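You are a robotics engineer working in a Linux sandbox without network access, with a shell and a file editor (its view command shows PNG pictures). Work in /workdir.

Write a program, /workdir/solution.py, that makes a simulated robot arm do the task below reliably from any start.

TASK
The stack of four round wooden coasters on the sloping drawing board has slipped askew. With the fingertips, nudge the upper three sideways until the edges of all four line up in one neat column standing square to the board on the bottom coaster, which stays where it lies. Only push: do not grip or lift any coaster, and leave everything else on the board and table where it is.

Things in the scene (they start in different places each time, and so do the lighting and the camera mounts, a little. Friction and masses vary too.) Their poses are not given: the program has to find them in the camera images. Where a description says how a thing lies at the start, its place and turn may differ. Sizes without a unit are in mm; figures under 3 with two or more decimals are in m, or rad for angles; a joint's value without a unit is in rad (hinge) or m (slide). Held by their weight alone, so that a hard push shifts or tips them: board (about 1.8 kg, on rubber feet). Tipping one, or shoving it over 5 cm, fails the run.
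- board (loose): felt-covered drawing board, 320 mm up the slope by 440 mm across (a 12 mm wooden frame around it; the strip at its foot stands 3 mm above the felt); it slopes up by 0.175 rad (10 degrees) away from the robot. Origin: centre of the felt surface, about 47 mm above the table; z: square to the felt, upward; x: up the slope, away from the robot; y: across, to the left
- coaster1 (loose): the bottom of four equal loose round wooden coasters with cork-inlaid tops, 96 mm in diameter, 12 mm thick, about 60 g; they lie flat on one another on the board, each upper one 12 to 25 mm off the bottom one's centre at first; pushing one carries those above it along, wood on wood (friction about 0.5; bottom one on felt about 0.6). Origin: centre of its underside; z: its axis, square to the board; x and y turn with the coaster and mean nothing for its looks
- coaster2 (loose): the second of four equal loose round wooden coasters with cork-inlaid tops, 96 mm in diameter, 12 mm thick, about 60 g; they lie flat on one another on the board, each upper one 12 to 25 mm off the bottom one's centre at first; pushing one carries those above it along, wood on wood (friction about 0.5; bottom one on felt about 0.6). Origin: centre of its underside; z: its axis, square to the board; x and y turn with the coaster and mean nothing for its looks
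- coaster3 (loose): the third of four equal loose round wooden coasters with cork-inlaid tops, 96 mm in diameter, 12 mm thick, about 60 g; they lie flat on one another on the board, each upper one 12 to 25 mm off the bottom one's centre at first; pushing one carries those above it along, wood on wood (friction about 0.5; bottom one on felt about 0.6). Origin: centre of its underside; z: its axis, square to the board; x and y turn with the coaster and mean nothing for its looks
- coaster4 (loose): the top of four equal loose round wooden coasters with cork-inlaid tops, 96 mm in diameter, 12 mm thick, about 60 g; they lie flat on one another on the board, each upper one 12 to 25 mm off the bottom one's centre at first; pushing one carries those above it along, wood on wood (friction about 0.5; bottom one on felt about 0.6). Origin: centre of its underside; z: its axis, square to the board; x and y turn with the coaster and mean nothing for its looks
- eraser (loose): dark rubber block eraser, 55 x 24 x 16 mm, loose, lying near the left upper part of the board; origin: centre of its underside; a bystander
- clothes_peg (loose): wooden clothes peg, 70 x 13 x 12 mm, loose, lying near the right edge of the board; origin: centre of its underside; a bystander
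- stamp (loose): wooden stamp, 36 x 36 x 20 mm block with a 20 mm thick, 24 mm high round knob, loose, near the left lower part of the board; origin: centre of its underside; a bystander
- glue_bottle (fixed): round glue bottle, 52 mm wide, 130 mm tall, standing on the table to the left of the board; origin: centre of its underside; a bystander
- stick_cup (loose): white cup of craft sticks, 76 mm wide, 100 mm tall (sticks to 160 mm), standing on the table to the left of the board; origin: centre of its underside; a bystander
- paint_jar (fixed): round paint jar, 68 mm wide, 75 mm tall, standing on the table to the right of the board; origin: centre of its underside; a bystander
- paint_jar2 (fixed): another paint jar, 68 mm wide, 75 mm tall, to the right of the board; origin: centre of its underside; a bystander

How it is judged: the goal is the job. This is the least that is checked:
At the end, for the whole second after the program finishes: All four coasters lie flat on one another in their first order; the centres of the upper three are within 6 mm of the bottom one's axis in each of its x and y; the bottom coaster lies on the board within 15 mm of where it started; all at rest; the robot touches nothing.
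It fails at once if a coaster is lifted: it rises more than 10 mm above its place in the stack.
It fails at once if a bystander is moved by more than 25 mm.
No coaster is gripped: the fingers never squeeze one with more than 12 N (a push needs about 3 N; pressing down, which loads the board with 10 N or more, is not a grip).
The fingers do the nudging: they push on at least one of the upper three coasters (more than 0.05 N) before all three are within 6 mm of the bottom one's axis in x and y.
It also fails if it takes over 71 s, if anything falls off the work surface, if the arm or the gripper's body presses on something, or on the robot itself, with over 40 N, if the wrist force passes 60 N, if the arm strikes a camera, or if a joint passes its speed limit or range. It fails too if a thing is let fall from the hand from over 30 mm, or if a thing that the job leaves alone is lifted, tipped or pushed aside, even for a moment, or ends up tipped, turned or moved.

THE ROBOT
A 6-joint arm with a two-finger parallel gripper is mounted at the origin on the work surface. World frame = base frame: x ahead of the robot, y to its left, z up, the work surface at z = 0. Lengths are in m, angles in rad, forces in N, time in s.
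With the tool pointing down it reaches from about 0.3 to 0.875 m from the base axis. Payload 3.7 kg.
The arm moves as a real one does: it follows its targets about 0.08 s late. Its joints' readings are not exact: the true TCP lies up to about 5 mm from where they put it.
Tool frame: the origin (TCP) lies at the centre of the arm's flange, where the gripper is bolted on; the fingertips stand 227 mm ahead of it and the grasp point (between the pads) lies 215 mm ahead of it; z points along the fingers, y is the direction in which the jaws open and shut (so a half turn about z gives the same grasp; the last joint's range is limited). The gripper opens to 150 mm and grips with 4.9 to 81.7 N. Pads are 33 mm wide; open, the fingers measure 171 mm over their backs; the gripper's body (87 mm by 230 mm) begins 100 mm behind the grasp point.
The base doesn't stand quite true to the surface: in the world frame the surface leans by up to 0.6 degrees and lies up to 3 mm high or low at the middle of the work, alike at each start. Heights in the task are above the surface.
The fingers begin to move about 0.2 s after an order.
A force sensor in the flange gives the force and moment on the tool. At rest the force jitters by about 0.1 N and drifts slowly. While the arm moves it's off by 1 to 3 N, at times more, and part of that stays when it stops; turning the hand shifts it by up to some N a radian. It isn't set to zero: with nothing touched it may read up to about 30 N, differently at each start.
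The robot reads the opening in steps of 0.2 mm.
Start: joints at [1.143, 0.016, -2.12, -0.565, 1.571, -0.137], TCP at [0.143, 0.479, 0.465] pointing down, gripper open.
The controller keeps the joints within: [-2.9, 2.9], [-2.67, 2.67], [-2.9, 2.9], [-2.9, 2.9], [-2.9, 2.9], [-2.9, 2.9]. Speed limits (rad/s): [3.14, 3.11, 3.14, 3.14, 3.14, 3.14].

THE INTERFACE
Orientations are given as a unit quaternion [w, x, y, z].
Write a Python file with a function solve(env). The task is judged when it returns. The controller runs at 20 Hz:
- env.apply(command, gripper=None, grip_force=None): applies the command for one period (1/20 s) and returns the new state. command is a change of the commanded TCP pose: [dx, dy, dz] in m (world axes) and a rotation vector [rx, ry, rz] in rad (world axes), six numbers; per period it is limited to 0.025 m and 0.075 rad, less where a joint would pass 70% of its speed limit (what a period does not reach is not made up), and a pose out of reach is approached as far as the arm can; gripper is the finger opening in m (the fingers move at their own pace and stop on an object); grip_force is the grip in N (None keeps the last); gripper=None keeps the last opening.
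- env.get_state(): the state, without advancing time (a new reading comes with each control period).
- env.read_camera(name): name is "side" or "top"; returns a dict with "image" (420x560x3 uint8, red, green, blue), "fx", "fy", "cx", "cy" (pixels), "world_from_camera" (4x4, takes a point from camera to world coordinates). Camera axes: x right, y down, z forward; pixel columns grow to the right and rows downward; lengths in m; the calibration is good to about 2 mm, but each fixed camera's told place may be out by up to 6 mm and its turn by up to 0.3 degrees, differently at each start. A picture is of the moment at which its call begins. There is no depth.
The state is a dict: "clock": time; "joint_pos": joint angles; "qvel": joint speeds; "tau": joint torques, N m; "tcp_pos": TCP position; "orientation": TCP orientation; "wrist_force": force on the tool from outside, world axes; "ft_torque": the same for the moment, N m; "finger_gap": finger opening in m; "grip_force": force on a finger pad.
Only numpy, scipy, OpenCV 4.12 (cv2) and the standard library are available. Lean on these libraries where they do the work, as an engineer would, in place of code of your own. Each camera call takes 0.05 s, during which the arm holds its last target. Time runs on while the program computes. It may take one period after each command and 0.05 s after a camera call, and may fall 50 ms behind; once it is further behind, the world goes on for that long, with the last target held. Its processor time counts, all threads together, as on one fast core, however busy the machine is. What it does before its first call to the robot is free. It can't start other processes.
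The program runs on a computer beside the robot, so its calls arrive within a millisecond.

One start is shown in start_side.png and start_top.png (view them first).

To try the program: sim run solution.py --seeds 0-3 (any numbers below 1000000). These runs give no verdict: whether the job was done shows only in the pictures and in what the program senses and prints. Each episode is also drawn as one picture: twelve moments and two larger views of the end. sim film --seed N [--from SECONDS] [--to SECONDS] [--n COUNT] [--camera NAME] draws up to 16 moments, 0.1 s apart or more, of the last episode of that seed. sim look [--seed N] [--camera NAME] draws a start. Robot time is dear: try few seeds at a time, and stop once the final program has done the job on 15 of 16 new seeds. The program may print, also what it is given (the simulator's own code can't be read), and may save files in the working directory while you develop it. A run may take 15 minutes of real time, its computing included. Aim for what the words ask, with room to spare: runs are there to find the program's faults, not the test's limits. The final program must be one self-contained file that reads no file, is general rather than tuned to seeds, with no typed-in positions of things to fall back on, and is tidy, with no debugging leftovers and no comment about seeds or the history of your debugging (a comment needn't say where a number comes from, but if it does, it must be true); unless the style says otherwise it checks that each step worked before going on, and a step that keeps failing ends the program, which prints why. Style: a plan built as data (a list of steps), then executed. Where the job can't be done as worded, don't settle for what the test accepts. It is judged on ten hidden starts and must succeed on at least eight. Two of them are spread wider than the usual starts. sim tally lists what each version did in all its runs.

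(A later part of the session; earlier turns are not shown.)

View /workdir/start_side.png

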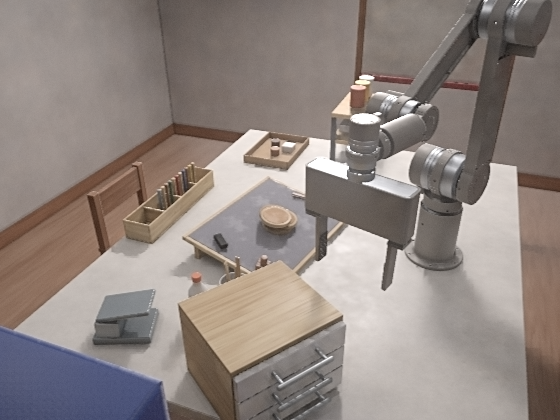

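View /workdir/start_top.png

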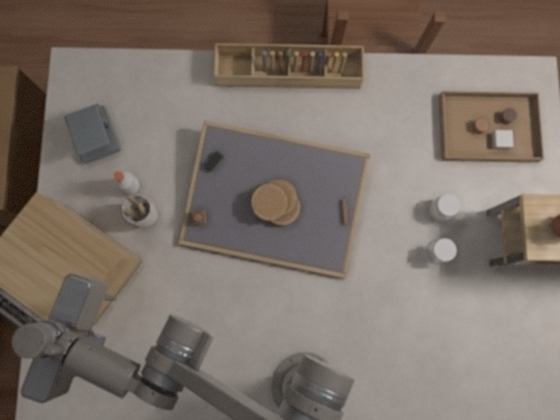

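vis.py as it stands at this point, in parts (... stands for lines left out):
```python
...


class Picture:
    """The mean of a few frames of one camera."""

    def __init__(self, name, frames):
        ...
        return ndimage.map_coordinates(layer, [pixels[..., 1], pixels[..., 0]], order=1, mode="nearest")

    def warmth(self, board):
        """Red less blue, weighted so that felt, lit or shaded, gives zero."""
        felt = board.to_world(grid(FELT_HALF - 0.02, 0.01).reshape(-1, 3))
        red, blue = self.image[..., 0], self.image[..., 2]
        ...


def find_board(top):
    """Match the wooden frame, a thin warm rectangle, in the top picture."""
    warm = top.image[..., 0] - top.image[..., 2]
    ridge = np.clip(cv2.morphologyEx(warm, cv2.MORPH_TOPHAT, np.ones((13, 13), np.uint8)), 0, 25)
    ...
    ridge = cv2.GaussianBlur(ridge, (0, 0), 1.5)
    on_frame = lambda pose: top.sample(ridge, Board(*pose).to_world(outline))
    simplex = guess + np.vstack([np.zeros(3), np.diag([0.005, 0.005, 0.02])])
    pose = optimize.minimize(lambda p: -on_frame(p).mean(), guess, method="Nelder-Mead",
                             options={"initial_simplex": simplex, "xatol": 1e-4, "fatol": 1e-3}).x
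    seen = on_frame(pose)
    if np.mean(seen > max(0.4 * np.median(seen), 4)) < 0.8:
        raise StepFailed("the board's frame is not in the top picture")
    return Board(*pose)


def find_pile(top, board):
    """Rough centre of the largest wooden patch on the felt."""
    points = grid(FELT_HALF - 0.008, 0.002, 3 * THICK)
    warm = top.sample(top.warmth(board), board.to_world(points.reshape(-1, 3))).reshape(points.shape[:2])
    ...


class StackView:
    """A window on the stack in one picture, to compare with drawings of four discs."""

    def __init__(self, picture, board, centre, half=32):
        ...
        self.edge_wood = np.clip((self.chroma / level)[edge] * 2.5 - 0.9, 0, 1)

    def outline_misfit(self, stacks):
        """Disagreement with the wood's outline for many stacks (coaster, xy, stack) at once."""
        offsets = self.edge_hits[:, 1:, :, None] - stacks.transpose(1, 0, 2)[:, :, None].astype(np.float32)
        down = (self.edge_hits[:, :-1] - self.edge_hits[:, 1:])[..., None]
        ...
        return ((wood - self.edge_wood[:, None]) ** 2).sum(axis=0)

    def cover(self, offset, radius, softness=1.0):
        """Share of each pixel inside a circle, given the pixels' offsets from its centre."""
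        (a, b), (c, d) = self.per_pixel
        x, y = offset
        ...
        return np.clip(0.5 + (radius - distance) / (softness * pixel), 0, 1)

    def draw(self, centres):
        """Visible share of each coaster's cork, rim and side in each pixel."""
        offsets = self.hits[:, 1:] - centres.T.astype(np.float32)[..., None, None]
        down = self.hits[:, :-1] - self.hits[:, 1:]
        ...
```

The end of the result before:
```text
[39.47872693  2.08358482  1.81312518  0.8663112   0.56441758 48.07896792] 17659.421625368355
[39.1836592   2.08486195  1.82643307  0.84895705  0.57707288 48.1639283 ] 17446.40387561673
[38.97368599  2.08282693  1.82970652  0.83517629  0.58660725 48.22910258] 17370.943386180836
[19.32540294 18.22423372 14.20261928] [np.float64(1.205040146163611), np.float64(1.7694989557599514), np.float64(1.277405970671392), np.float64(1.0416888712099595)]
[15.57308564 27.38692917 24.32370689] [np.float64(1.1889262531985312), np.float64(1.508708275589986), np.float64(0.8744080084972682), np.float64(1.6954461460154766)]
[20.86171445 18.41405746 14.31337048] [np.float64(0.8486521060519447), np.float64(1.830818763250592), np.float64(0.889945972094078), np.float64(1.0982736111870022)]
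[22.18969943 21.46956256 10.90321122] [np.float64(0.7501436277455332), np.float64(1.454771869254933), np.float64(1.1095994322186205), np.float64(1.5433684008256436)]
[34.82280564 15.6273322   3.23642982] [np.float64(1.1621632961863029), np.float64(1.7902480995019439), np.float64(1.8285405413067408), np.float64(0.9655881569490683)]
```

```bash
cd /workdir; cat > solution.py <<'E'
"""Line up a skewed stack of four coasters on a sloping drawing board.

The open fingers come down either side of the stack and move in on the bottom coaster's axis, each pushing
back whatever sticks out on its side. They stop while still wider apart than a coaster, so none is ever
between two touching pads. Two such passes at right angles bring every coaster within reach onto the axis.
The top coaster is done first: where it then appears tells how the camera and the arm disagree.

Positions are in metres in the board's frame (x up the slope, y to the left, z square to the felt) unless
they are named as the world's. Coasters are counted from 0, the bottom one.
"""
from functools import partial

import cv2
import numpy as np
from scipy import ndimage, optimize
from scipy.spatial.transform import Rotation, Slerp

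cv2.setNumThreads(1)

# The things.
RADIUS, CORK_RADIUS, THICK, COUNT = 0.048, 0.0395, 0.012, 4
STACK_HEIGHT = COUNT * THICK
FELT_HALF = np.array([0.160, 0.220])
FRAME, SLOPE, BOARD_HEIGHT = 0.012, 0.175, 0.047

# The cameras: blur of colour and of brightness in pixels, and the misfit to expect in each.
CHROMA_BLUR, CHROMA_NOISE = {"top": 2.1, "side": 1.8}, 0.03
LUMA_BLUR, LUMA_NOISE = {"top": 0.85, "side": 0.57}, {"top": 0.03, "side": 0.07}

# The robot.
PERIOD, TIME_LIMIT = 0.05, 71.0
FINGERTIP, MAX_GAP = 0.227, 0.150
FINGER_FORCE = 7.0
CLEAR_OF_CAMERAS = np.array([0.27, -0.25, 0.43])  # world place of the TCP while pictures are taken

# The nudging.
HOVER = STACK_HEIGHT + 0.018  # fingertip height for moving over the stack
TIP_CLEARANCE = 0.005         # fingertips above the surface under the lowest coaster they push
SIDE_CLEARANCE = 0.006        # least room between a finger and a coaster on the way down
STOP_GAP = 2 * RADIUS + 0.0015
CLOSING_SPEED = 0.035
TOUCH_FORCE, BUMP_FORCE = 3.5, 7.0
NEAT = 0.004                  # most that a coaster may appear off the axis in the end
ROUND_TIME = 14.0             # time to allow for one round of nudging and the look after it
ATTEMPTS = 3


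class StepFailed(Exception):
    """A step did not have its intended result."""


# ---------------------------------------------------------------------------------------------- seeing

class Board:
    """The board's frame in the world."""

    def __init__(self, x, y, yaw):
        self.origin = np.array([x, y, BOARD_HEIGHT])
        self.axes = Rotation.from_euler("ZY", [yaw, -SLOPE]).as_matrix()

    def to_world(self, points):
        return np.asarray(points) @ self.axes.T + self.origin

    def from_world(self, points):
        return (points - self.origin) @ self.axes


class Picture:
    """The mean of a few frames of one camera."""

    def __init__(self, name, frames):
        self.name = name
        self.image = np.mean([f["image"] for f in frames], axis=0, dtype=np.float32)
        self.luma = np.log(cv2.cvtColor(self.image, cv2.COLOR_RGB2GRAY) + 20)
        self.focal = np.array([frames[0]["fx"], frames[0]["fy"]])
        self.centre = np.array([frames[0]["cx"], frames[0]["cy"]])
        pose = np.asarray(frames[0]["world_from_camera"])
        self.axes, self.eye = pose[:3, :3], pose[:3, 3]

    def project(self, world_points):
        local = (world_points - self.eye) @ self.axes
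        return local[..., :2] / local[..., 2:] * self.focal + self.centre

    def rays(self, pixels):
        flat = (pixels - self.centre) / self.focal
        return np.concatenate([flat, np.ones_like(flat[..., :1])], axis=-1) @ self.axes.T

    def sample(self, layer, world_points):
        pixels = self.project(world_points)
        return ndimage.map_coordinates(layer, [pixels[..., 1], pixels[..., 0]], order=1, mode="nearest")

    def warmth(self, board):
        """Red less blue, weighted so that felt, lit or shaded, gives zero."""
        red, blue = self.image[..., 0], self.image[..., 2]
        felt = board.to_world(grid(FELT_HALF - 0.02, 0.01))
        return red - blue * np.median(self.sample(red / (blue + 1e-3), felt))


def grid(half_size, pitch, height=0.0):
    x, y = np.meshgrid(*(np.arange(-h, h + pitch / 2, pitch) for h in half_size), indexing="ij")
    return np.stack([x, y, np.full_like(x, height)], axis=-1)


def blur(layer, sigma):
    return cv2.GaussianBlur(layer, (0, 0), sigma)


def largest_patch(mask):
    labels, _ = ndimage.label(mask)
    return labels == 1 + np.argmax(np.bincount(labels.ravel(), minlength=2)[1:])


def find_board(top):
    """Match the wooden frame, a thin warm rectangle, in the top picture."""
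    warm = top.image[..., 0] - top.image[..., 2]
    ridge = np.clip(cv2.morphologyEx(warm, cv2.MORPH_TOPHAT, np.ones((13, 13), np.uint8)), 0, 25)
    t = np.linspace(-1, 1, 60)
    sides = [np.c_[t, np.full_like(t, s)] for s in (-1, 1)]
    outline = np.vstack(sides + [side[:, ::-1] for side in sides]) * (FELT_HALF + FRAME / 2)
    outline = np.c_[outline, np.zeros(len(outline))]

    pitch = 0.004
    workspace = grid((0.55, 0.7), pitch, BOARD_HEIGHT) + [0.55, 0, 0]
    plan_view = blur(top.sample(ridge, workspace), 1.5)
    guesses = []
    for yaw in np.radians(np.arange(-45, 46, 3)):
        cells = np.rint(Board(0, 0, yaw).to_world(outline)[:, :2] / pitch).astype(int)
        corner = cells.min(axis=0)
        template = np.zeros(np.ptp(cells, axis=0) + 1, np.float32)
        template[tuple((cells - corner).T)] = 1
        _, score, _, (col, row) = cv2.minMaxLoc(cv2.matchTemplate(plan_view, template, cv2.TM_CCORR))
        guesses.append((score, *(workspace[row, col, :2] - corner * pitch), yaw))
    guess = np.array(max(guesses)[1:])

    ridge = blur(ridge, 1.5)

    def along_frame(pose):
        return top.sample(ridge, Board(*pose).to_world(outline))

    simplex = guess + np.vstack([np.zeros(3), np.diag([0.005, 0.005, 0.02])])
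    pose = optimize.minimize(lambda p: -along_frame(p).mean(), guess, method="Nelder-Mead",
                             options={"initial_simplex": simplex, "xatol": 1e-4, "fatol": 1e-3}).x
    seen = along_frame(pose)
    if np.mean(seen > max(0.3 * np.median(seen), 3)) < 0.75:
        raise StepFailed("the board's frame is not in the top picture")
    return Board(*pose)


def find_pile(top, board):
    """Rough centre of the largest wooden patch on the felt."""
    pitch = 0.002
    points = grid(FELT_HALF - 0.008, pitch, 3 * THICK)
    warm = top.sample(top.warmth(board), board.to_world(points))
    patch = largest_patch(warm > 0.5 * np.percentile(warm, 97))
    if not 0.8 < patch.sum() * pitch ** 2 / (np.pi * RADIUS ** 2) < 2.5:
        raise StepFailed("no stack of coasters is seen on the board")
    return points[patch, :2].mean(axis=0)


def find_top_coaster(picture, board, near, reach):
    """Centre of the only coaster whose pale rim shows all the way round its darker cork."""
    angles = np.linspace(0, 2 * np.pi, 36, endpoint=False)
    circle = np.c_[np.cos(angles), np.sin(angles), np.zeros_like(angles)]
    places = grid((reach, reach), 0.002, STACK_HEIGHT).reshape(-1, 1, 3) + [*near, 0]
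    rim, cork, core = (picture.sample(picture.luma, board.to_world(places + r * circle))
                       for r in (RADIUS - 0.004, CORK_RADIUS - 0.004, CORK_RADIUS - 0.011))
    score = np.tanh((rim - cork) / 0.04) - np.tanh(np.abs(core - cork) / 0.08)
    return places[np.argmax(score.mean(axis=1)), 0, :2]


class StackView:
    """A window on the stack in one picture, to compare with drawings of four discs."""

    HALF = 32

    def __init__(self, picture, board, centre):
        half, self.name = self.HALF, picture.name
        u, v = np.rint(picture.project(board.to_world([*centre, STACK_HEIGHT / 2]))).astype(int)
        if not (half <= v <= picture.luma.shape[0] - half and half <= u <= picture.luma.shape[1] - half):
            raise StepFailed(f"the stack is outside the {self.name} picture")
        window = np.s_[v - half:v + half, u - half:u + half]
        self.ramp = np.array(np.meshgrid(*[np.arange(-half, half)] * 2), np.float32) / half
        rays = picture.rays(np.moveaxis(self.ramp, 0, -1) * half + (u, v)) @ board.axes
        eye = board.from_world(picture.eye)
        lean = rays[..., :2] / rays[..., 2:]
        hits = np.array([eye[:2] + lean * (k * THICK - eye[2]) for k in range(COUNT + 1)], np.float32)
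        self.per_pixel = np.stack([hits[2, half, half + 1], hits[2, half + 1, half]]) - hits[2, half, half]
        # Where each pixel's ray crosses the planes of the coasters' faces: (xy, plane, row, column).
        self.hits = np.ascontiguousarray(np.moveaxis(hits, -1, 0))

        chroma = picture.warmth(board)[window]
        self.chroma = chroma / np.percentile(chroma, 95)
        self.detail = self.sharpen(picture.luma[window])
        pile = largest_patch(self.chroma > 0.45)
        outside = ndimage.distance_transform_edt(~pile)
        self.near = outside <= 4

        chequer = np.indices(pile.shape).sum(axis=0) % 2 == 0
        edge = (outside + ndimage.distance_transform_edt(pile) <= 5) & chequer
        wood_level = np.maximum(ndimage.maximum_filter(self.chroma, 5), 0.5)
        self.edge_hits = self.hits[:, :, edge, None]
        self.edge_wood = np.clip((self.chroma / wood_level)[edge, None] * 2.5 - 0.9, 0, 1)

    @staticmethod
    def sharpen(layer):
        return layer - blur(layer, 2.0)

    def cover(self, offsets, radius, softness=1.0):
        """Share of each pixel inside a circle, given the pixels' offsets from its centre."""
        (a, b), (c, d) = self.per_pixel
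        x, y = offsets
        distance = np.sqrt(x * x + y * y) + 1e-9
        pixel = np.sqrt((a * x + b * y) ** 2 + (c * x + d * y) ** 2) / distance + 1e-9
        return np.clip(0.5 + (radius - distance) / (softness * pixel), 0, 1)

    def cover_body(self, hits, centres, softness=1.0):
        """Share of each pixel whose ray passes through each coaster, between its two faces."""
        offsets, down = hits[:, 1:] - centres, hits[:, :-1] - hits[:, 1:]
        depth = np.clip(-(offsets * down).sum(axis=0) / ((down * down).sum(axis=0) + 1e-12), 0, 1)
        return self.cover(offsets + depth * down, RADIUS, softness)

    def outline_misfit(self, stacks):
        """Disagreement with the wood's outline for many stacks (coaster, xy, stack) at once."""
        centres = stacks.transpose(1, 0, 2)[:, :, None].astype(np.float32)
        wood = self.cover_body(self.edge_hits, centres, softness=3.0).max(axis=0)
        return ((wood - self.edge_wood) ** 2).sum(axis=0)

    def draw(self, stack):
        """Visible share of each coaster's cork, rim and side in each pixel."""
        centres = stack.T.astype(np.float32)[..., None, None]
        body = self.cover_body(self.hits, centres)
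        face = np.minimum(self.cover(self.hits[:, 1:] - centres, RADIUS), body)
        cork = self.cover(self.hits[:, 1:] - centres, CORK_RADIUS)
        hidden = np.zeros_like(body)
        for k in reversed(range(COUNT - 1)):
            hidden[k] = np.maximum(hidden[k + 1], body[k + 1])
        body, face, cork = (np.maximum(part - hidden, 0) for part in (body, face, cork))
        return cork, face - cork, body - face

    def unexplained(self, layers, observed):
        """What is left of a picture once each drawn layer has the strength that suits it best."""
        basis, target = np.array([layer[self.near] for layer in layers], float), observed[self.near]
        gains = np.linalg.solve(basis @ basis.T + 1e-2 * np.eye(len(basis)), basis @ target)
        return gains @ basis - target

    def misfit(self, stack):
        """Pixel by pixel disagreement with a drawing of the stack, in colour and in brightness."""
        cork, rim, side = self.draw(stack)
        lower_faces, sides = (cork + rim)[:-1].sum(axis=0), side.sum(axis=0)
        shaded = [lower_faces, sides, *(lower_faces * self.ramp), *(sides * self.ramp)]
        chroma = [blur(layer, CHROMA_BLUR[self.name]) for layer in [cork[-1] + rim[-1], *shaded]]
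        detail = [self.sharpen(blur(layer, LUMA_BLUR[self.name]))
                  for layer in [cork[-1], rim[-1], rim[:-1].sum(axis=0), *shaded]]
        return np.r_[self.unexplained(chroma, self.chroma) / CHROMA_NOISE,
                     self.unexplained(detail, self.detail) / LUMA_NOISE[self.name]]


def search_stack(views, centre, top_coaster, shift):
    """Global search for the three lower coasters that best give the outline in both views."""
    def stacks(p):
        lower = p.reshape(COUNT - 1, 2, -1)
        return np.concatenate([lower, np.broadcast_to(top_coaster[:, None], lower[:1].shape)])

    def cost(p):
        return views[0].outline_misfit(stacks(p)) + views[1].outline_misfit(stacks(p) + shift[:, None])

    best = optimize.differential_evolution(
        cost, [(c - 0.036, c + 0.036) for c in centre] * (COUNT - 1), strategy="rand1bin", popsize=12,
        recombination=0.9, mutation=(0.4, 0.8), maxiter=80, tol=0.03, vectorized=True, updating="deferred",
        polish=False)
    return stacks(best.x)[..., 0]


def refine_stack(views, stack, shift):
    """Fit the four centres and the shift by which the side camera disagrees with the top one."""
    def unpack(millimetres):
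        return millimetres[:-2].reshape(COUNT, 2) / 1000, millimetres[-2:] / 1000

    def misfit(millimetres):
        centres, offset = unpack(millimetres)
        return np.r_[views[0].misfit(centres), views[1].misfit(centres + offset)]

    fit = optimize.least_squares(misfit, np.r_[stack.ravel(), shift] * 1000,
                                 lambda p: optimize.approx_fprime(p, misfit, 0.2),
                                 loss="soft_l1", max_nfev=14, ftol=1e-3, x_scale=5.0)
    return fit.cost / len(fit.fun), unpack(fit.x)[0]


def find_stack(top, side, board, expected=None):
    """The four coasters' centres, bottom first, as the top camera places them."""
    centre = find_pile(top, board)
    views = StackView(top, board, centre), StackView(side, board, centre)
    top_coaster = find_top_coaster(top, board, centre, 0.044)
    shift = find_top_coaster(side, board, top_coaster, 0.034) - top_coaster
    guesses = [search_stack(views, centre, top_coaster, shift)]
    if expected is not None:
        guesses.append(expected)
    misfit, stack = min((refine_stack(views, guess, shift) for guess in guesses), key=lambda fit: fit[0])
    if misfit > 1.5:
        raise StepFailed("the pictures do not show four coasters lying on one another")
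    return stack


# ---------------------------------------------------------------------------------------------- moving

class Arm:
    """Smooth moves of the TCP, in the world's frame."""

    def __init__(self, env):
        self.env = env
        self.state = env.get_state()
        self.position, self.turn = self.measured_pose()

    def measured_pose(self):
        return np.array(self.state["tcp_pos"]), Rotation.from_quat(np.roll(self.state["orientation"], -1))

    def command(self, position, turn, gap=None):
        change = np.r_[position - self.position, (turn * self.turn.inv()).as_rotvec()]
        self.state = self.env.apply(change, gripper=gap, grip_force=FINGER_FORCE)
        self.position, self.turn = position, turn

    def hold(self, seconds, gap=None):
        """Stand still; returns the mean wrist force meanwhile."""
        forces = []
        for _ in range(round(seconds / PERIOD)):
            self.command(self.position, self.turn, gap)
            forces.append(self.state["wrist_force"])
        return np.mean(forces, axis=0)

    def path(self, position, turn, speed):
        """Poses, one a period, that ease in and out along an arc about the base."""
        ends = np.array([[np.hypot(*p[:2]), np.arctan2(p[1], p[0]), p[2]] for p in (self.position, position)])
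        span = ends[1] - ends[0]
        length = np.linalg.norm(span * [1, ends[:, 0].max(), 1])
        seconds = max(length / speed, (turn * self.turn.inv()).magnitude() / 1.3, 0.1)
        ramp = np.hanning(9)[1:-1]
        pace = np.convolve(np.ones(int(np.ceil(seconds / PERIOD))), ramp)
        shares = np.minimum(np.cumsum(pace) / pace.sum(), 1)
        radius, azimuth, height = (ends[0] + shares[:, None] * span).T
        turns = Slerp([0, 1], Rotation.concatenate([self.turn, turn]))(shares)
        return zip(np.c_[radius * np.cos(azimuth), radius * np.sin(azimuth), height], turns)

    def move(self, position, turn, speed, gap=None):
        for pose in self.path(position, turn, speed):
            self.command(*pose, gap)

    def settle(self):
        """Come to rest, and make up for anything that the controller left out on the way."""
        for _ in range(ATTEMPTS):
            self.hold(0.2)
            position, turn = self.measured_pose()
            if np.linalg.norm(position - self.position) < 0.002 and (turn * self.turn.inv()).magnitude() < 0.01:
                return
            goal = self.position, self.turn
            self.position, self.turn = position, turn
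            self.move(*goal, speed=0.1)
        raise StepFailed("the arm does not reach its target")

    def set_gap(self, gap):
        for _ in range(round(3.0 / PERIOD)):
            if abs(self.state["finger_gap"] - gap) < 0.0008:
                return
            self.hold(PERIOD, gap)
        raise StepFailed(f"the fingers stop at {self.state['finger_gap'] * 1000:.0f} mm, not {gap * 1000:.0f} mm")


def jaw_axes(heading):
    """Rows: the direction across the pads and the direction in which the jaws move."""
    return np.array([[np.cos(heading), np.sin(heading)], [-np.sin(heading), np.cos(heading)]])


def straddle(centres, target, heading):
    """Where the jaws stand to take in some coasters and the target, and the width that these take up."""
    axes = jaw_axes(heading)
    local = np.vstack([centres, target]) @ axes.T
    return (local.min(axis=0) + local.max(axis=0)) / 2 @ axes, np.ptp(local[:, 1]) + 2 * RADIUS


def choose_headings(centres, target):
    """Two headings at right angles with room for the fingers at both.

    A coaster pushed across the slope creeps down it, so by preference the jaws move across the slope first
    and along it second.
    """
    def room(heading):
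        width = max(straddle(centres, target, h)[1] for h in (heading, heading + np.pi / 2))
        return (MAX_GAP - width) / 2

    turns = np.radians(sorted(range(-45, 45, 5), key=abs))
    first = max(turns, key=lambda heading: min(room(heading), 2 * SIDE_CLEARANCE))
    return first, first + np.pi / 2


class Job:
    """What is known of the scene, and the steps that the plan is made of."""

    def __init__(self, env):
        self.env, self.arm = env, Arm(env)
        self.board = None
        self.stack = None              # the coasters' centres as last seen; None once they may have moved
        self.correction = np.zeros(3)  # added to a place seen by the top camera to get the arm's name for it

    def picture(self, name):
        return Picture(name, [self.env.read_camera(name) for _ in range(2)])

    def pose(self, place, height, heading):
        """World pose of the TCP with the hand square to the board and the fingertips about a place on it."""
        position = self.board.to_world(np.r_[place, height + FINGERTIP] + self.correction)
        return position, Rotation.from_matrix(self.board.axes) * Rotation.from_euler("ZX", [heading, np.pi])

    def tip_height(self, position):
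        return self.board.from_world(position)[2] - FINGERTIP - self.correction[2]

    def rise(self):
        rise = HOVER - self.tip_height(self.arm.position)
        if rise > 0.001:
            self.arm.move(self.arm.position + rise * self.board.axes[:, 2], self.arm.turn, speed=0.15)

    def lower_until(self, pose, speed, force):
        """Move down to a pose; stops and returns True if the fingertips meet something on the way."""
        idle = self.arm.hold(0.1)
        for step in self.arm.path(*pose, speed):
            self.arm.command(*step)
            if (self.arm.state["wrist_force"] - idle) @ self.board.axes[:, 2] > force:
                return True
        return False

    def withdraw(self):
        self.rise()
        if np.linalg.norm(self.arm.position - CLEAR_OF_CAMERAS) > 0.001:
            self.arm.move(CLEAR_OF_CAMERAS, self.arm.turn, speed=0.4)

    def look(self, expected=None):
        self.withdraw()
        self.stack = find_stack(self.picture("top"), self.picture("side"), self.board, expected)

    def locate_board(self):
        self.board = find_board(self.picture("top"))

    def survey(self):
        """Swing past the board to where both cameras see the stack, and find the coasters."""
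        self.arm.move(CLEAR_OF_CAMERAS, self.pose((0, 0), HOVER, 0)[1], speed=0.42, gap=0.004)
        self.look()

    def feel_height(self):
        """Touch the top coaster, where all the others support it, to learn the stack's height."""
        place = self.stack.mean(axis=0)
        self.arm.move(*self.pose(place, HOVER, 0), speed=0.35)
        self.arm.settle()
        if not self.lower_until(self.pose(place, STACK_HEIGHT - 0.014, 0), 0.010, TOUCH_FORCE):
            raise StepFailed("the fingertips do not meet the top of the stack")
        self.correction[2] += self.tip_height(self.arm.measured_pose()[0]) - STACK_HEIGHT
        self.rise()

    def push_in(self, centres, target, heading, height):
        """One pass: straddle the coasters, then bring both fingers in to just short of the target's edges."""
        arm = self.arm
        place, width = straddle(centres, target, heading)
        if width + 2 * SIDE_CLEARANCE > MAX_GAP:
            raise StepFailed("the stack is spread too wide for the fingers to pass either side of it")
        gap = MAX_GAP if height > STACK_HEIGHT - THICK else min(MAX_GAP, width + 4 * SIDE_CLEARANCE)
        arm.move(*self.pose(place, HOVER, heading), speed=0.35, gap=gap)
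        arm.settle()
        arm.set_gap(gap)
        if self.lower_until(self.pose(place, height, heading), 0.07, BUMP_FORCE):
            raise StepFailed("a fingertip came down on something")

        jaw = jaw_axes(heading)[1]
        travel = jaw * (jaw @ (target - place))
        for share in np.linspace(0, 1, 2 + int((gap - STOP_GAP) / CLOSING_SPEED / PERIOD))[1:]:
            eased = np.sin(share * np.pi / 2) * 0.7 + share * 0.3
            arm.command(*self.pose(place + eased * travel, height, heading), gap + eased * (STOP_GAP - gap))
        arm.hold(0.3)
        arm.set_gap(STOP_GAP)
        arm.set_gap(STOP_GAP + 2 * SIDE_CLEARANCE)
        self.rise()
        return centres + np.outer((target - centres) @ jaw, jaw)

    def nudge(self, lowest):
        """Push the coasters from `lowest` up onto the bottom one's axis and look; returns the place aimed at."""
        if self.arm.state["clock"] > TIME_LIMIT - ROUND_TIME:
            raise StepFailed("there is no time left for another round of nudging")
        if self.stack is None:
            self.look()
        stack, self.stack = self.stack, None
        target = stack[0].copy()
        for heading in choose_headings(stack[lowest:], target):
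            stack[lowest:] = self.push_in(stack[lowest:], target, heading, lowest * THICK + TIP_CLEARANCE)
        self.look(expected=stack)
        return target

    def centre_top_coaster(self):
        target = self.nudge(lowest=COUNT - 1)
        miss = target - self.stack[-1]
        if np.linalg.norm(miss) > 0.022:
            raise StepFailed("the top coaster did not end up between the fingers")
        self.correction[:2] += miss

    def gather_upper_three(self):
        target = self.nudge(lowest=1)
        if np.linalg.norm(self.stack[1:] - target, axis=1).max() > 0.012:
            raise StepFailed("the upper three coasters did not come together")

    def square_column(self):
        """Reach down beside the bottom coaster too, so that the flat pads leave no edge standing out."""
        self.nudge(lowest=0)
        offsets = np.linalg.norm(self.stack[1:] - self.stack[0], axis=1)
        report = f"the upper coasters appear {np.round(offsets * 1000, 1)} mm off the bottom one's axis"
        if offsets.max() > NEAT:
            raise StepFailed(report)
        print("Done:", report)


PLAN = [
    ("find the board", Job.locate_board),
    ("find the coasters", Job.survey),
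    ("feel the height of the stack", Job.feel_height),
    ("centre the top coaster", Job.centre_top_coaster),
    ("gather the upper three", Job.gather_upper_three),
    ("square the column", Job.square_column),
]


def solve(env):
    job = Job(env)
    for name, step in PLAN:
        for attempt in range(1, ATTEMPTS + 1):
            try:
                step(job)
                break
            except StepFailed as failure:
                print(f"Could not {name} (attempt {attempt}): {failure}")
                if job.board is not None:
                    job.rise()
        else:
            print(f"Stopped: could not {name}.")
            return
E
sed -i '/^from functools import partial$/,+1d' solution.py
cat > wrap.py <<'E'

import pickle, glob
_solve=solve; LOG=[]; LOOKS=[]; np.set_printoptions(precision=1,suppress=True,linewidth=200)
class Spy:
    def __init__(s,e): s.e=e; s.fr=[]; s.t=0
    def get_state(s): return s.e.get_state()
    def read_camera(s,n):
        f=s.e.read_camera(n); s.fr.append((n,f)); return f
    def apply(s,c,gripper=None,grip_force=None):
        st=s.e.apply(c,gripper=gripper,grip_force=grip_force); LOG.append(dict(st,cmd=np.array(c),g=gripper)); return st
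_look=Job.look
def look(self,expected=None):
    try: _look(self,expected)
    finally: LOOKS.append(dict(fr=self.env.fr[-4:],stack=None if self.stack is None else self.stack.copy(),exp=None if expected is None else expected.copy(),board=(self.board.origin,self.board.axes),corr=self.correction.copy(),t=LOG[-1]['clock']))
    print('t=%.1f->%.1f'%(LOG[-1]['clock'],self.env.get_state()['clock']),'bottom',self.stack[0]*1000,'rel',((self.stack[1:]-self.stack[0])*1000).ravel(),'top',self.stack[-1]*1000,'corr',self.correction*1000)
Job.look=look
def solve(env):
    try: _solve(Spy(env))
    finally:
        n=len(glob.glob('data/r*.pkl'));pickle.dump((LOG,LOOKS),open('data/r%d.pkl'%n,'wb'));print('log',n)
E
cat solution.py wrap.py > dev.py; sim run dev.py --seeds 0
```

```text
seed 0: ran (62.65 s, 3.8 s of it while the program computed)
  peaks (forces smoothed over 0.04 s; joint_speed as a share of its limit): {'wrist_N': 8.74, 'joint_speed': 0.54}
  printed:
    t=2.9->3.6 bottom [14.6 28.7] rel [ -9.3  17.9 -14.6  12.5  -4.  -13.5] top [10.6 15.2] corr [0. 0. 0.]
    t=19.6->20.5 bottom [16.8 26.3] rel [-11.3  20.7 -17.3  13.9   6.5   2.9] top [23.2 29.2] corr [0.  0.  2.3]
    t=33.5->34.5 bottom [20.8 25. ] rel [-2.7  0.1 -4.5  2.2 -4.2 -0.4] top [16.6 24.6] corr [-8.6 -0.5  2.3]
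    t=46.9->48.1 bottom [22.8 22.3] rel [-2.4  3.2 -2.9  4.8 -2.8  2. ] top [20.  24.3] corr [-8.6 -0.5  2.3]
    Could not square the column (attempt 1): the upper coasters appear [4.  5.6 3.4] mm off the bottom one's axis
    t=60.5->61.3 bottom [25.  19.8] rel [-2.8  3.8 -3.4  4.6 -3.   1.9] top [22.1 21.6] corr [-8.6 -0.5  2.3]
    Could not square the column (attempt 2): the upper coasters appear [4.7 5.7 3.5] mm off the bottom one's axis
    Could not square the column (attempt 3): there is no time left for another round of nudging
    Stopped: could not square the column.
    log 0
seed 0 drawn, picture: /workdir/pics/film_9_0.png
1 run
```

View /workdir/pics/film_9_0.png

```bash
cd /workdir; cat > an.py <<'E'
import os; os.environ['OMP_NUM_THREADS']=os.environ['OPENBLAS_NUM_THREADS']='1'
import pickle,sys
from solution import *
np.set_printoptions(precision=1,suppress=True,linewidth=200)
def load(n):
    L,K=pickle.load(open(f'data/r{n}.pkl','rb'));B=Board(0,0,0);B.origin,B.axes=K[0]['board'];return L,K,B
def pics(k): return Picture('top',[f for n,f in k['fr'] if n=='top']),Picture('side',[f for n,f in k['fr'] if n=='side'])
def overlay(v,pic,B,ctr,c):
    u,w=np.rint(pic.project(B.to_world([*ctr,.024]))).astype(int);im=pic.image[w-32:w+32,u-32:u+32,::-1].clip(0,255).astype('u1')
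    a,b,s=v.draw(c); m=((a.sum(0)*.6+b.sum(0)+s.sum(0)*.3)*255).clip(0,255).astype('u1')
    r=v.misfit(c);n=len(r)//2;o=[im,cv2.cvtColor(m,cv2.COLOR_GRAY2BGR)]
    for q in(r[:n],r[n:]):
        z=np.zeros(v.near.shape);z[v.near]=q;o.append(cv2.cvtColor((z*25+128).clip(0,255).astype('u1'),cv2.COLOR_GRAY2BGR))
    return np.hstack([cv2.resize(x[6:-6,6:-6],(230,230),interpolation=cv2.INTER_CUBIC) for x in o])
def sheet(items):
    rows=[]
    for k,B in items:
        t,s=pics(k);c=find_pile(t,B);st=k['stack'];V=StackView(t,B,c),StackView(s,B,c)
        sh=find_top_coaster(s,B,st[-1],.034)-st[-1]
        sh=optimize.least_squares(lambda p:V[1].misfit(st+p/1000),sh*1000,lambda p:optimize.approx_fprime(p,lambda p:V[1].misfit(st+p/1000),.2),loss='soft_l1').x/1000
        rows.append(np.hstack([overlay(V[0],t,B,c,st),overlay(V[1],s,B,c,st+sh)]))
    cv2.imwrite('pics/z.png',np.vstack(rows))
def trace(n,t0,t1,step=2):
    L,K,B=load(n);f0=None
    for l in [l for l in L if t0<=l['clock']<=t1][::step]:
        R=Rotation.from_quat(np.roll(l['orientation'],-1));p=B.from_world(l['tcp_pos']+R.apply([0,0,.227]))
        if f0 is None:f0=l['wrist_force']
        print('%.2f'%l['clock'],p*1000,'gap %.1f'%(l['finger_gap']*1000),l['g'] and round(l['g']*1000,1),'gf %.1f'%l['grip_force'],(l['wrist_force']-f0)@B.axes)
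if __name__=='__main__':
    L,K,B=load(sys.argv[1]);sheet([(k,B) for k in K])
E
python3 an.py 0; python3 -c "
from an import *
trace(0,5,9.5,2);print();trace(0,35,46,3)"
```

View /workdir/pics/z.png

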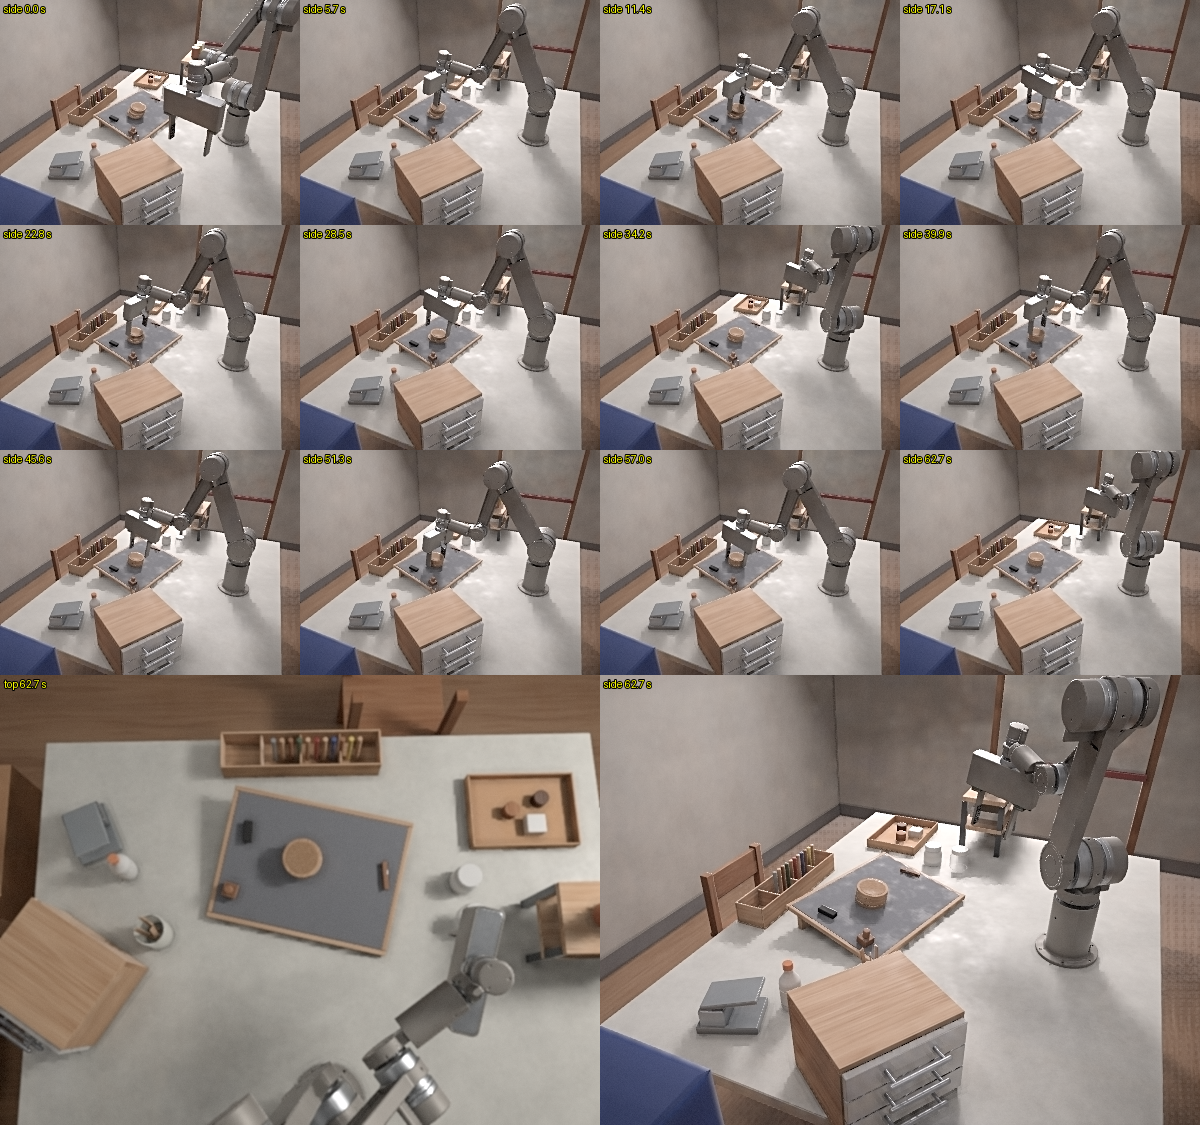

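```text
5.01 [  4.3 -74.3  86.6] gap 4.1 None gf 0.0 [0. 0. 0.]
5.11 [  7.5 -42.4  79.7] gap 4.1 None gf 0.0 [-2.  -0.2 -0.4]
5.21 [  8.6 -10.   73.3] gap 4.1 None gf 0.0 [-0.5 -0.  -0.3]
5.31 [ 7.9 17.9 68.1] gap 4.1 None gf 0.0 [-0.1  1.8 -1.5]
5.41 [ 7.  32.1 65.6] gap 4.1 None gf 0.0 [-1.3  2.3 -0.3]
5.51 [ 7.1 33.7 65.6] gap 4.1 None gf 0.0 [-1.1  0.2  0.1]
5.61 [ 7.5 33.  65.8] gap 4.1 None gf 0.0 [-1.   0.4  0.4]
5.71 [ 7.9 32.5 66.2] gap 4.1 None gf 0.0 [-0.7  0.   0.1]
5.81 [ 8.  32.5 66.4] gap 4.1 None gf 0.0 [-1.   0.8 -0. ]
5.91 [ 8.2 32.5 66.4] gap 4.1 None gf 0.0 [-0.9  0.6 -0. ]
6.01 [ 8.2 32.5 66.3] gap 4.1 None gf 0.0 [-1.1  0.7  0.1]
6.11 [ 8.5 32.6 65.6] gap 4.1 None gf 0.0 [-1.1  0.9  0.1]
6.21 [ 8.5 32.7 64.3] gap 4.1 None gf 0.0 [-0.8  0.5 -0. ]
6.31 [ 8.5 32.7 63.1] gap 4.1 None gf 0.0 [-1.1  0.7 -0. ]
6.41 [ 8.6 32.8 62.1] gap 4.1 None gf 0.0 [-0.6  0.8  0.3]
6.51 [ 8.7 32.9 61.1] gap 4.1 None gf 0.0 [-1.2  0.5  0.6]
6.61 [ 8.7 32.9 60.2] gap 4.1 None gf 0.0 [-1.   0.9  0.4]
6.71 [ 8.5 32.9 59.1] gap 4.1 None gf 0.0 [-1.   1.2  0.4]
6.81 [ 8.3 32.9 58. ] gap 4.1 None gf 0.0 [-1.2  0.7  0.3]
6.91 [ 8.2 33.  57. ] gap 4.1 None gf 0.0 [-1.6  1.2  0.8]
7.01 [ 8.2 33.  56. ] gap 4.1 None gf 0.0 [-1.3  0.7  0.6]
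7.11 [ 8.2 33.  55. ] gap 4.1 None gf 0.0 [-1.7  1.1  0.6]
7.21 [ 8.1 33.1 54.1] gap 4.1 None gf 0.0 [-1.3  1.1  0.6]
7.31 [ 8.1 33.1 53.1] gap 4.1 None gf 0.0 [-0.7  0.8  0.2]
7.41 [ 8.1 33.1 52.1] gap 4.1 None gf 0.0 [-1.   0.6  0.5]
7.51 [ 8.1 33.2 51.1] gap 4.1 None gf 0.0 [-0.7  1.   0.2]
7.61 [ 8.2 33.3 50.3] gap 4.1 None gf 3.5 [-2.4  0.4  7. ]
7.71 [ 8.7 33.4 50.2] gap 4.1 None gf 4.4 [-2.8  0.4  9.1]
7.81 [ 7.7 33.1 50.8] gap 4.1 None gf 0.0 [-0.3  1.2 -0.8]
7.91 [ 6.8 32.6 56.8] gap 4.1 None gf 0.0 [-0.7  1.4 -0.2]
8.01 [ 7.9 32.7 66. ] gap 4.1 None gf 0.0 [-1.2  0.4  0.8]
8.11 [ 9.  33.1 70.2] gap 4.1 150.0 gf 0.0 [-0.5  1.2  0.6]
8.21 [ 8.7 32.8 69.9] gap 4.1 150.0 gf 0.0 [-1.1  1.4  0.6]
8.31 [ 9.7 29.8 69.4] gap 7.8 150.0 gf 0.0 [-1.5  0.9  0.8]
8.41 [12.  24.6 69.1] gap 23.2 150.0 gf 0.0 [-1.3  0.5  0.5]
8.51 [13.2 22.  69. ] gap 40.5 None gf 0.0 [-0.7  1.2  0.1]
8.61 [13.2 21.8 69. ] gap 58.2 None gf 0.0 [-0.8  1.   0.2]
8.71 [13.2 21.8 68.9] gap 75.9 150.0 gf 0.0 [-0.7  0.9  0.2]
8.81 [13.2 21.8 68.8] gap 93.6 150.0 gf 0.0 [-0.7  1.   0.3]
8.91 [13.2 21.8 68.8] gap 111.3 150.0 gf 0.0 [-0.8  1.   0.3]
9.01 [13.2 21.8 68.8] gap 129.0 150.0 gf 0.0 [-0.8  1.2  0.2]
9.11 [13.2 21.8 68.8] gap 145.5 150.0 gf 0.0 [-0.9  1.   0.3]
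9.21 [13.2 21.8 68.8] gap 149.4 150.0 gf 0.0 [-0.9  0.9  0.2]
9.31 [13.2 21.8 68.8] gap 149.9 None gf 0.0 [-0.7  0.8  0.3]
9.41 [13.1 21.9 68.7] gap 149.9 None gf 0.0 [-0.9  1.1  0.5]

35.03 [-100.8 -305.7  163.5] gap 122.7 122.6 gf 0.0 [0. 0. 0.]
35.18 [ -76.  -276.3  149.6] gap 122.7 122.6 gf 0.0 [-0.  -0.3  2.1]
35.33 [ -53.5 -243.6  136.5] gap 122.7 122.6 gf 0.0 [ 1.4 -1.   1.6]
35.48 [ -33.7 -207.4  123.9] gap 122.7 122.6 gf 0.0 [ 1.2 -2.1  1.6]
35.63 [ -17.1 -168.   111.8] gap 122.7 122.6 gf 0.0 [ 2.4 -0.7  0.4]
35.78 [  -4.1 -125.6  100.3] gap 122.7 122.6 gf 0.0 [ 3.  -1.3  0.3]
35.93 [  5.  -80.7  89.6] gap 122.7 122.6 gf 0.0 [ 2.3 -2.7  1.6]
36.08 [  9.8 -33.5  79.5] gap 122.7 122.6 gf 0.0 [ 2.5 -2.6  1.7]
36.23 [10.3  9.8 71.3] gap 122.7 122.6 gf 0.0 [ 2.4 -2.3 -0.4]
36.38 [ 9.4 25.9 68.5] gap 122.7 None gf 0.0 [ 2.6 -3.7  0.7]
36.53 [ 9.7 25.5 68.5] gap 122.7 None gf 0.0 [ 3.4 -4.   1. ]
36.68 [10.  25.1 68.6] gap 122.7 None gf 0.0 [ 2.6 -4.   1.1]
36.83 [10.9 25.3 68.4] gap 122.7 None gf 0.0 [ 3.1 -3.8  2.2]
36.98 [11.7 25.7 61.7] gap 122.7 None gf 0.0 [ 3.7 -3.4  1.7]
37.13 [10.7 25.6 50.1] gap 122.7 None gf 0.0 [ 3.3 -4.3  1.5]
37.28 [10.4 25.5 39.7] gap 122.7 None gf 0.0 [ 3.4 -4.2  0.9]
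37.43 [10.1 25.3 29.6] gap 122.7 None gf 0.0 [ 3.7 -3.8  1.3]
37.58 [ 9.8 25.3 19.3] gap 122.7 None gf 0.0 [ 3.2 -4.2  0.7]
37.73 [ 9.9 25.4 10.4] gap 122.7 None gf 0.0 [ 3.3 -4.1  1.7]
37.88 [ 9.9 25.4  7.3] gap 122.7 120.3 gf 0.0 [ 2.8 -3.8  1.4]
38.03 [10.3 25.3  7.5] gap 122.7 113.5 gf 0.0 [ 3.  -3.4  1.2]
38.18 [10.4 25.1  7.5] gap 117.0 107.3 gf 0.0 [ 3.1 -3.8  1.1]
38.33 [10.7 25.   7.8] gap 110.4 102.4 gf 0.0 [ 3.8 -3.6  0.8]
38.48 [10.8 24.8  8. ] gap 104.8 98.9 gf 0.0 [ 3.6 -3.5  1. ]
38.63 [10.7 24.9  8. ] gap 100.5 None gf 0.7 [ 3.  -3.3  1.1]
38.78 [10.5 24.9  7.9] gap 97.9 None gf 0.6 [ 3.4 -3.1  1.4]
38.93 [10.5 24.9  7.9] gap 97.5 109.5 gf 0.7 [ 3.3 -3.   1. ]
39.08 [10.5 24.9  7.9] gap 97.5 109.5 gf 0.7 [ 3.6 -2.8  1.2]
39.23 [10.5 24.5  7.9] gap 108.5 109.5 gf 0.0 [ 3.2 -3.2  0.8]
39.38 [10.6 24.5  8.1] gap 109.4 None gf 0.0 [ 3.6 -3.3  0.5]
39.53 [10.  24.2 13. ] gap 109.6 None gf 0.0 [ 3.1 -3.2 -0.2]
39.68 [10.6 23.7 31. ] gap 109.6 None gf 0.0 [ 3.4 -3.1  1.2]
39.83 [11.2 23.8 52.3] gap 109.6 None gf 0.0 [ 3.5 -3.4  0.9]
39.98 [11.3 23.9 67.8] gap 109.6 None gf 0.0 [ 3.2 -3.5  1.1]
40.13 [10.9 24.2 69.8] gap 109.6 124.5 gf 0.0 [ 3.  -3.7  0.4]
40.28 [10.2 24.3 68.9] gap 113.3 124.5 gf 0.0 [ 3.1 -3.   1.5]
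40.43 [10.2 24.3 68.7] gap 123.9 124.5 gf 0.0 [ 2.5 -2.4  1.4]
40.58 [10.2 24.3 68.7] gap 124.4 124.5 gf 0.0 [ 3.1 -1.5  0.5]
40.73 [10.2 24.3 68.7] gap 124.4 124.5 gf 0.0 [ 1.9 -1.9  1.2]
40.88 [10.1 24.4 68.7] gap 124.4 124.5 gf 0.0 [ 0.8 -0.7  1.7]
41.03 [10.1 24.5 68.7] gap 124.4 124.5 gf 0.0 [0.5 0.2 1.1]
41.18 [10.  24.5 68.6] gap 124.4 124.5 gf 0.0 [ 0.2 -0.1  0.8]
41.33 [ 9.9 24.6 68.5] gap 124.4 124.5 gf 0.0 [-0.7  0.9  0.7]
41.48 [ 9.8 24.6 68.5] gap 124.4 124.5 gf 0.0 [-1.9  1.2  0.5]
41.63 [ 9.8 24.6 68.4] gap 124.4 None gf 0.0 [-2.   0.7  0.7]
41.78 [ 9.9 24.8 68.5] gap 124.4 None gf 0.0 [-2.   0.6  0.8]
41.93 [10.  24.8 68.6] gap 124.4 None gf 0.0 [-2.   0.5  1. ]
42.08 [10.2 24.9 67.9] gap 124.4 None gf 0.0 [-1.6  0.4  0.9]
42.23 [11.1 25.5 61.4] gap 124.4 None gf 0.0 [-1.5  0.6  2. ]
42.38 [ 9.9 25.8 50. ] gap 124.4 None gf 0.0 [-2.3  0.3  0.9]
42.53 [ 9.8 25.6 39.7] gap 124.4 None gf 0.0 [-2.4  0.1  1.7]
42.68 [ 9.6 25.2 29.6] gap 124.4 None gf 0.0 [-0.9  0.7  0.8]
42.83 [ 9.4 25.  19.3] gap 124.4 None gf 0.0 [-1.2  0.6  1.5]
42.98 [ 9.5 24.9 10.4] gap 124.4 None gf 0.0 [-1.7  0.7  0.9]
43.13 [ 9.6 24.9  7.3] gap 124.4 122.1 gf 0.0 [-1.9  0.1  1.4]
43.28 [10.6 25.1  7.7] gap 124.4 115.2 gf 0.0 [-1.9  0.4  1.4]
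43.43 [11.5 25.1  8. ] gap 118.8 109.0 gf 0.0 [-2.2  0.9  1. ]
43.58 [11.7 25.1  7.8] gap 112.2 103.7 gf 0.0 [-2.3  0.5  1. ]
43.73 [11.9 25.1  7.7] gap 106.4 99.8 gf 0.5 [-3.5  0.8  2.2]
43.88 [12.1 25.1  7.7] gap 101.8 97.5 gf 0.6 [-3.5  0.6  1.7]
44.03 [12.2 25.1  7.7] gap 98.6 None gf 0.5 [-3.1  0.1  0.8]
44.18 [12.2 25.1  7.8] gap 97.5 None gf 0.4 [-3.   0.4  0.1]
44.33 [12.3 25.1  7.8] gap 97.5 109.5 gf 0.4 [-3.1  0.2  0.2]
44.48 [12.6 25.1  8. ] gap 106.6 109.5 gf 0.0 [-2.   0.6  0.7]
44.63 [12.7 25.1  8.1] gap 109.4 None gf 0.0 [-2.1  0.2  0.7]
44.78 [12.7 25.  10.3] gap 109.6 None gf 0.0 [-2.3  0.5 -0.2]
44.93 [12.6 24.4 24.1] gap 109.6 None gf 0.0 [-1.5  1.1 -0.5]
45.08 [13.6 24.4 45.7] gap 109.6 None gf 0.0 [-2.1 -0.5  0.9]
45.23 [13.5 24.3 64.1] gap 109.6 None gf 0.0 [-2.3 -0.5  1.4]
45.38 [13.5 24.6 70.3] gap 109.6 None gf 0.0 [-2.   0.4  1.4]
45.53 [12.7 18.5 69.7] gap 109.6 None gf 0.0 [-2.1  2.4  0.1]
45.68 [ 11.8 -20.7  75.8] gap 109.6 None gf 0.0 [-2.   1.6  0.8]
45.83 [  7.5 -76.4  87.9] gap 109.6 None gf 0.0 [-0.5  0.2  1. ]
45.98 [  -3.1 -129.   100.5] gap 109.6 None gf 0.0 [-1.3  0.2 -0.3]
```

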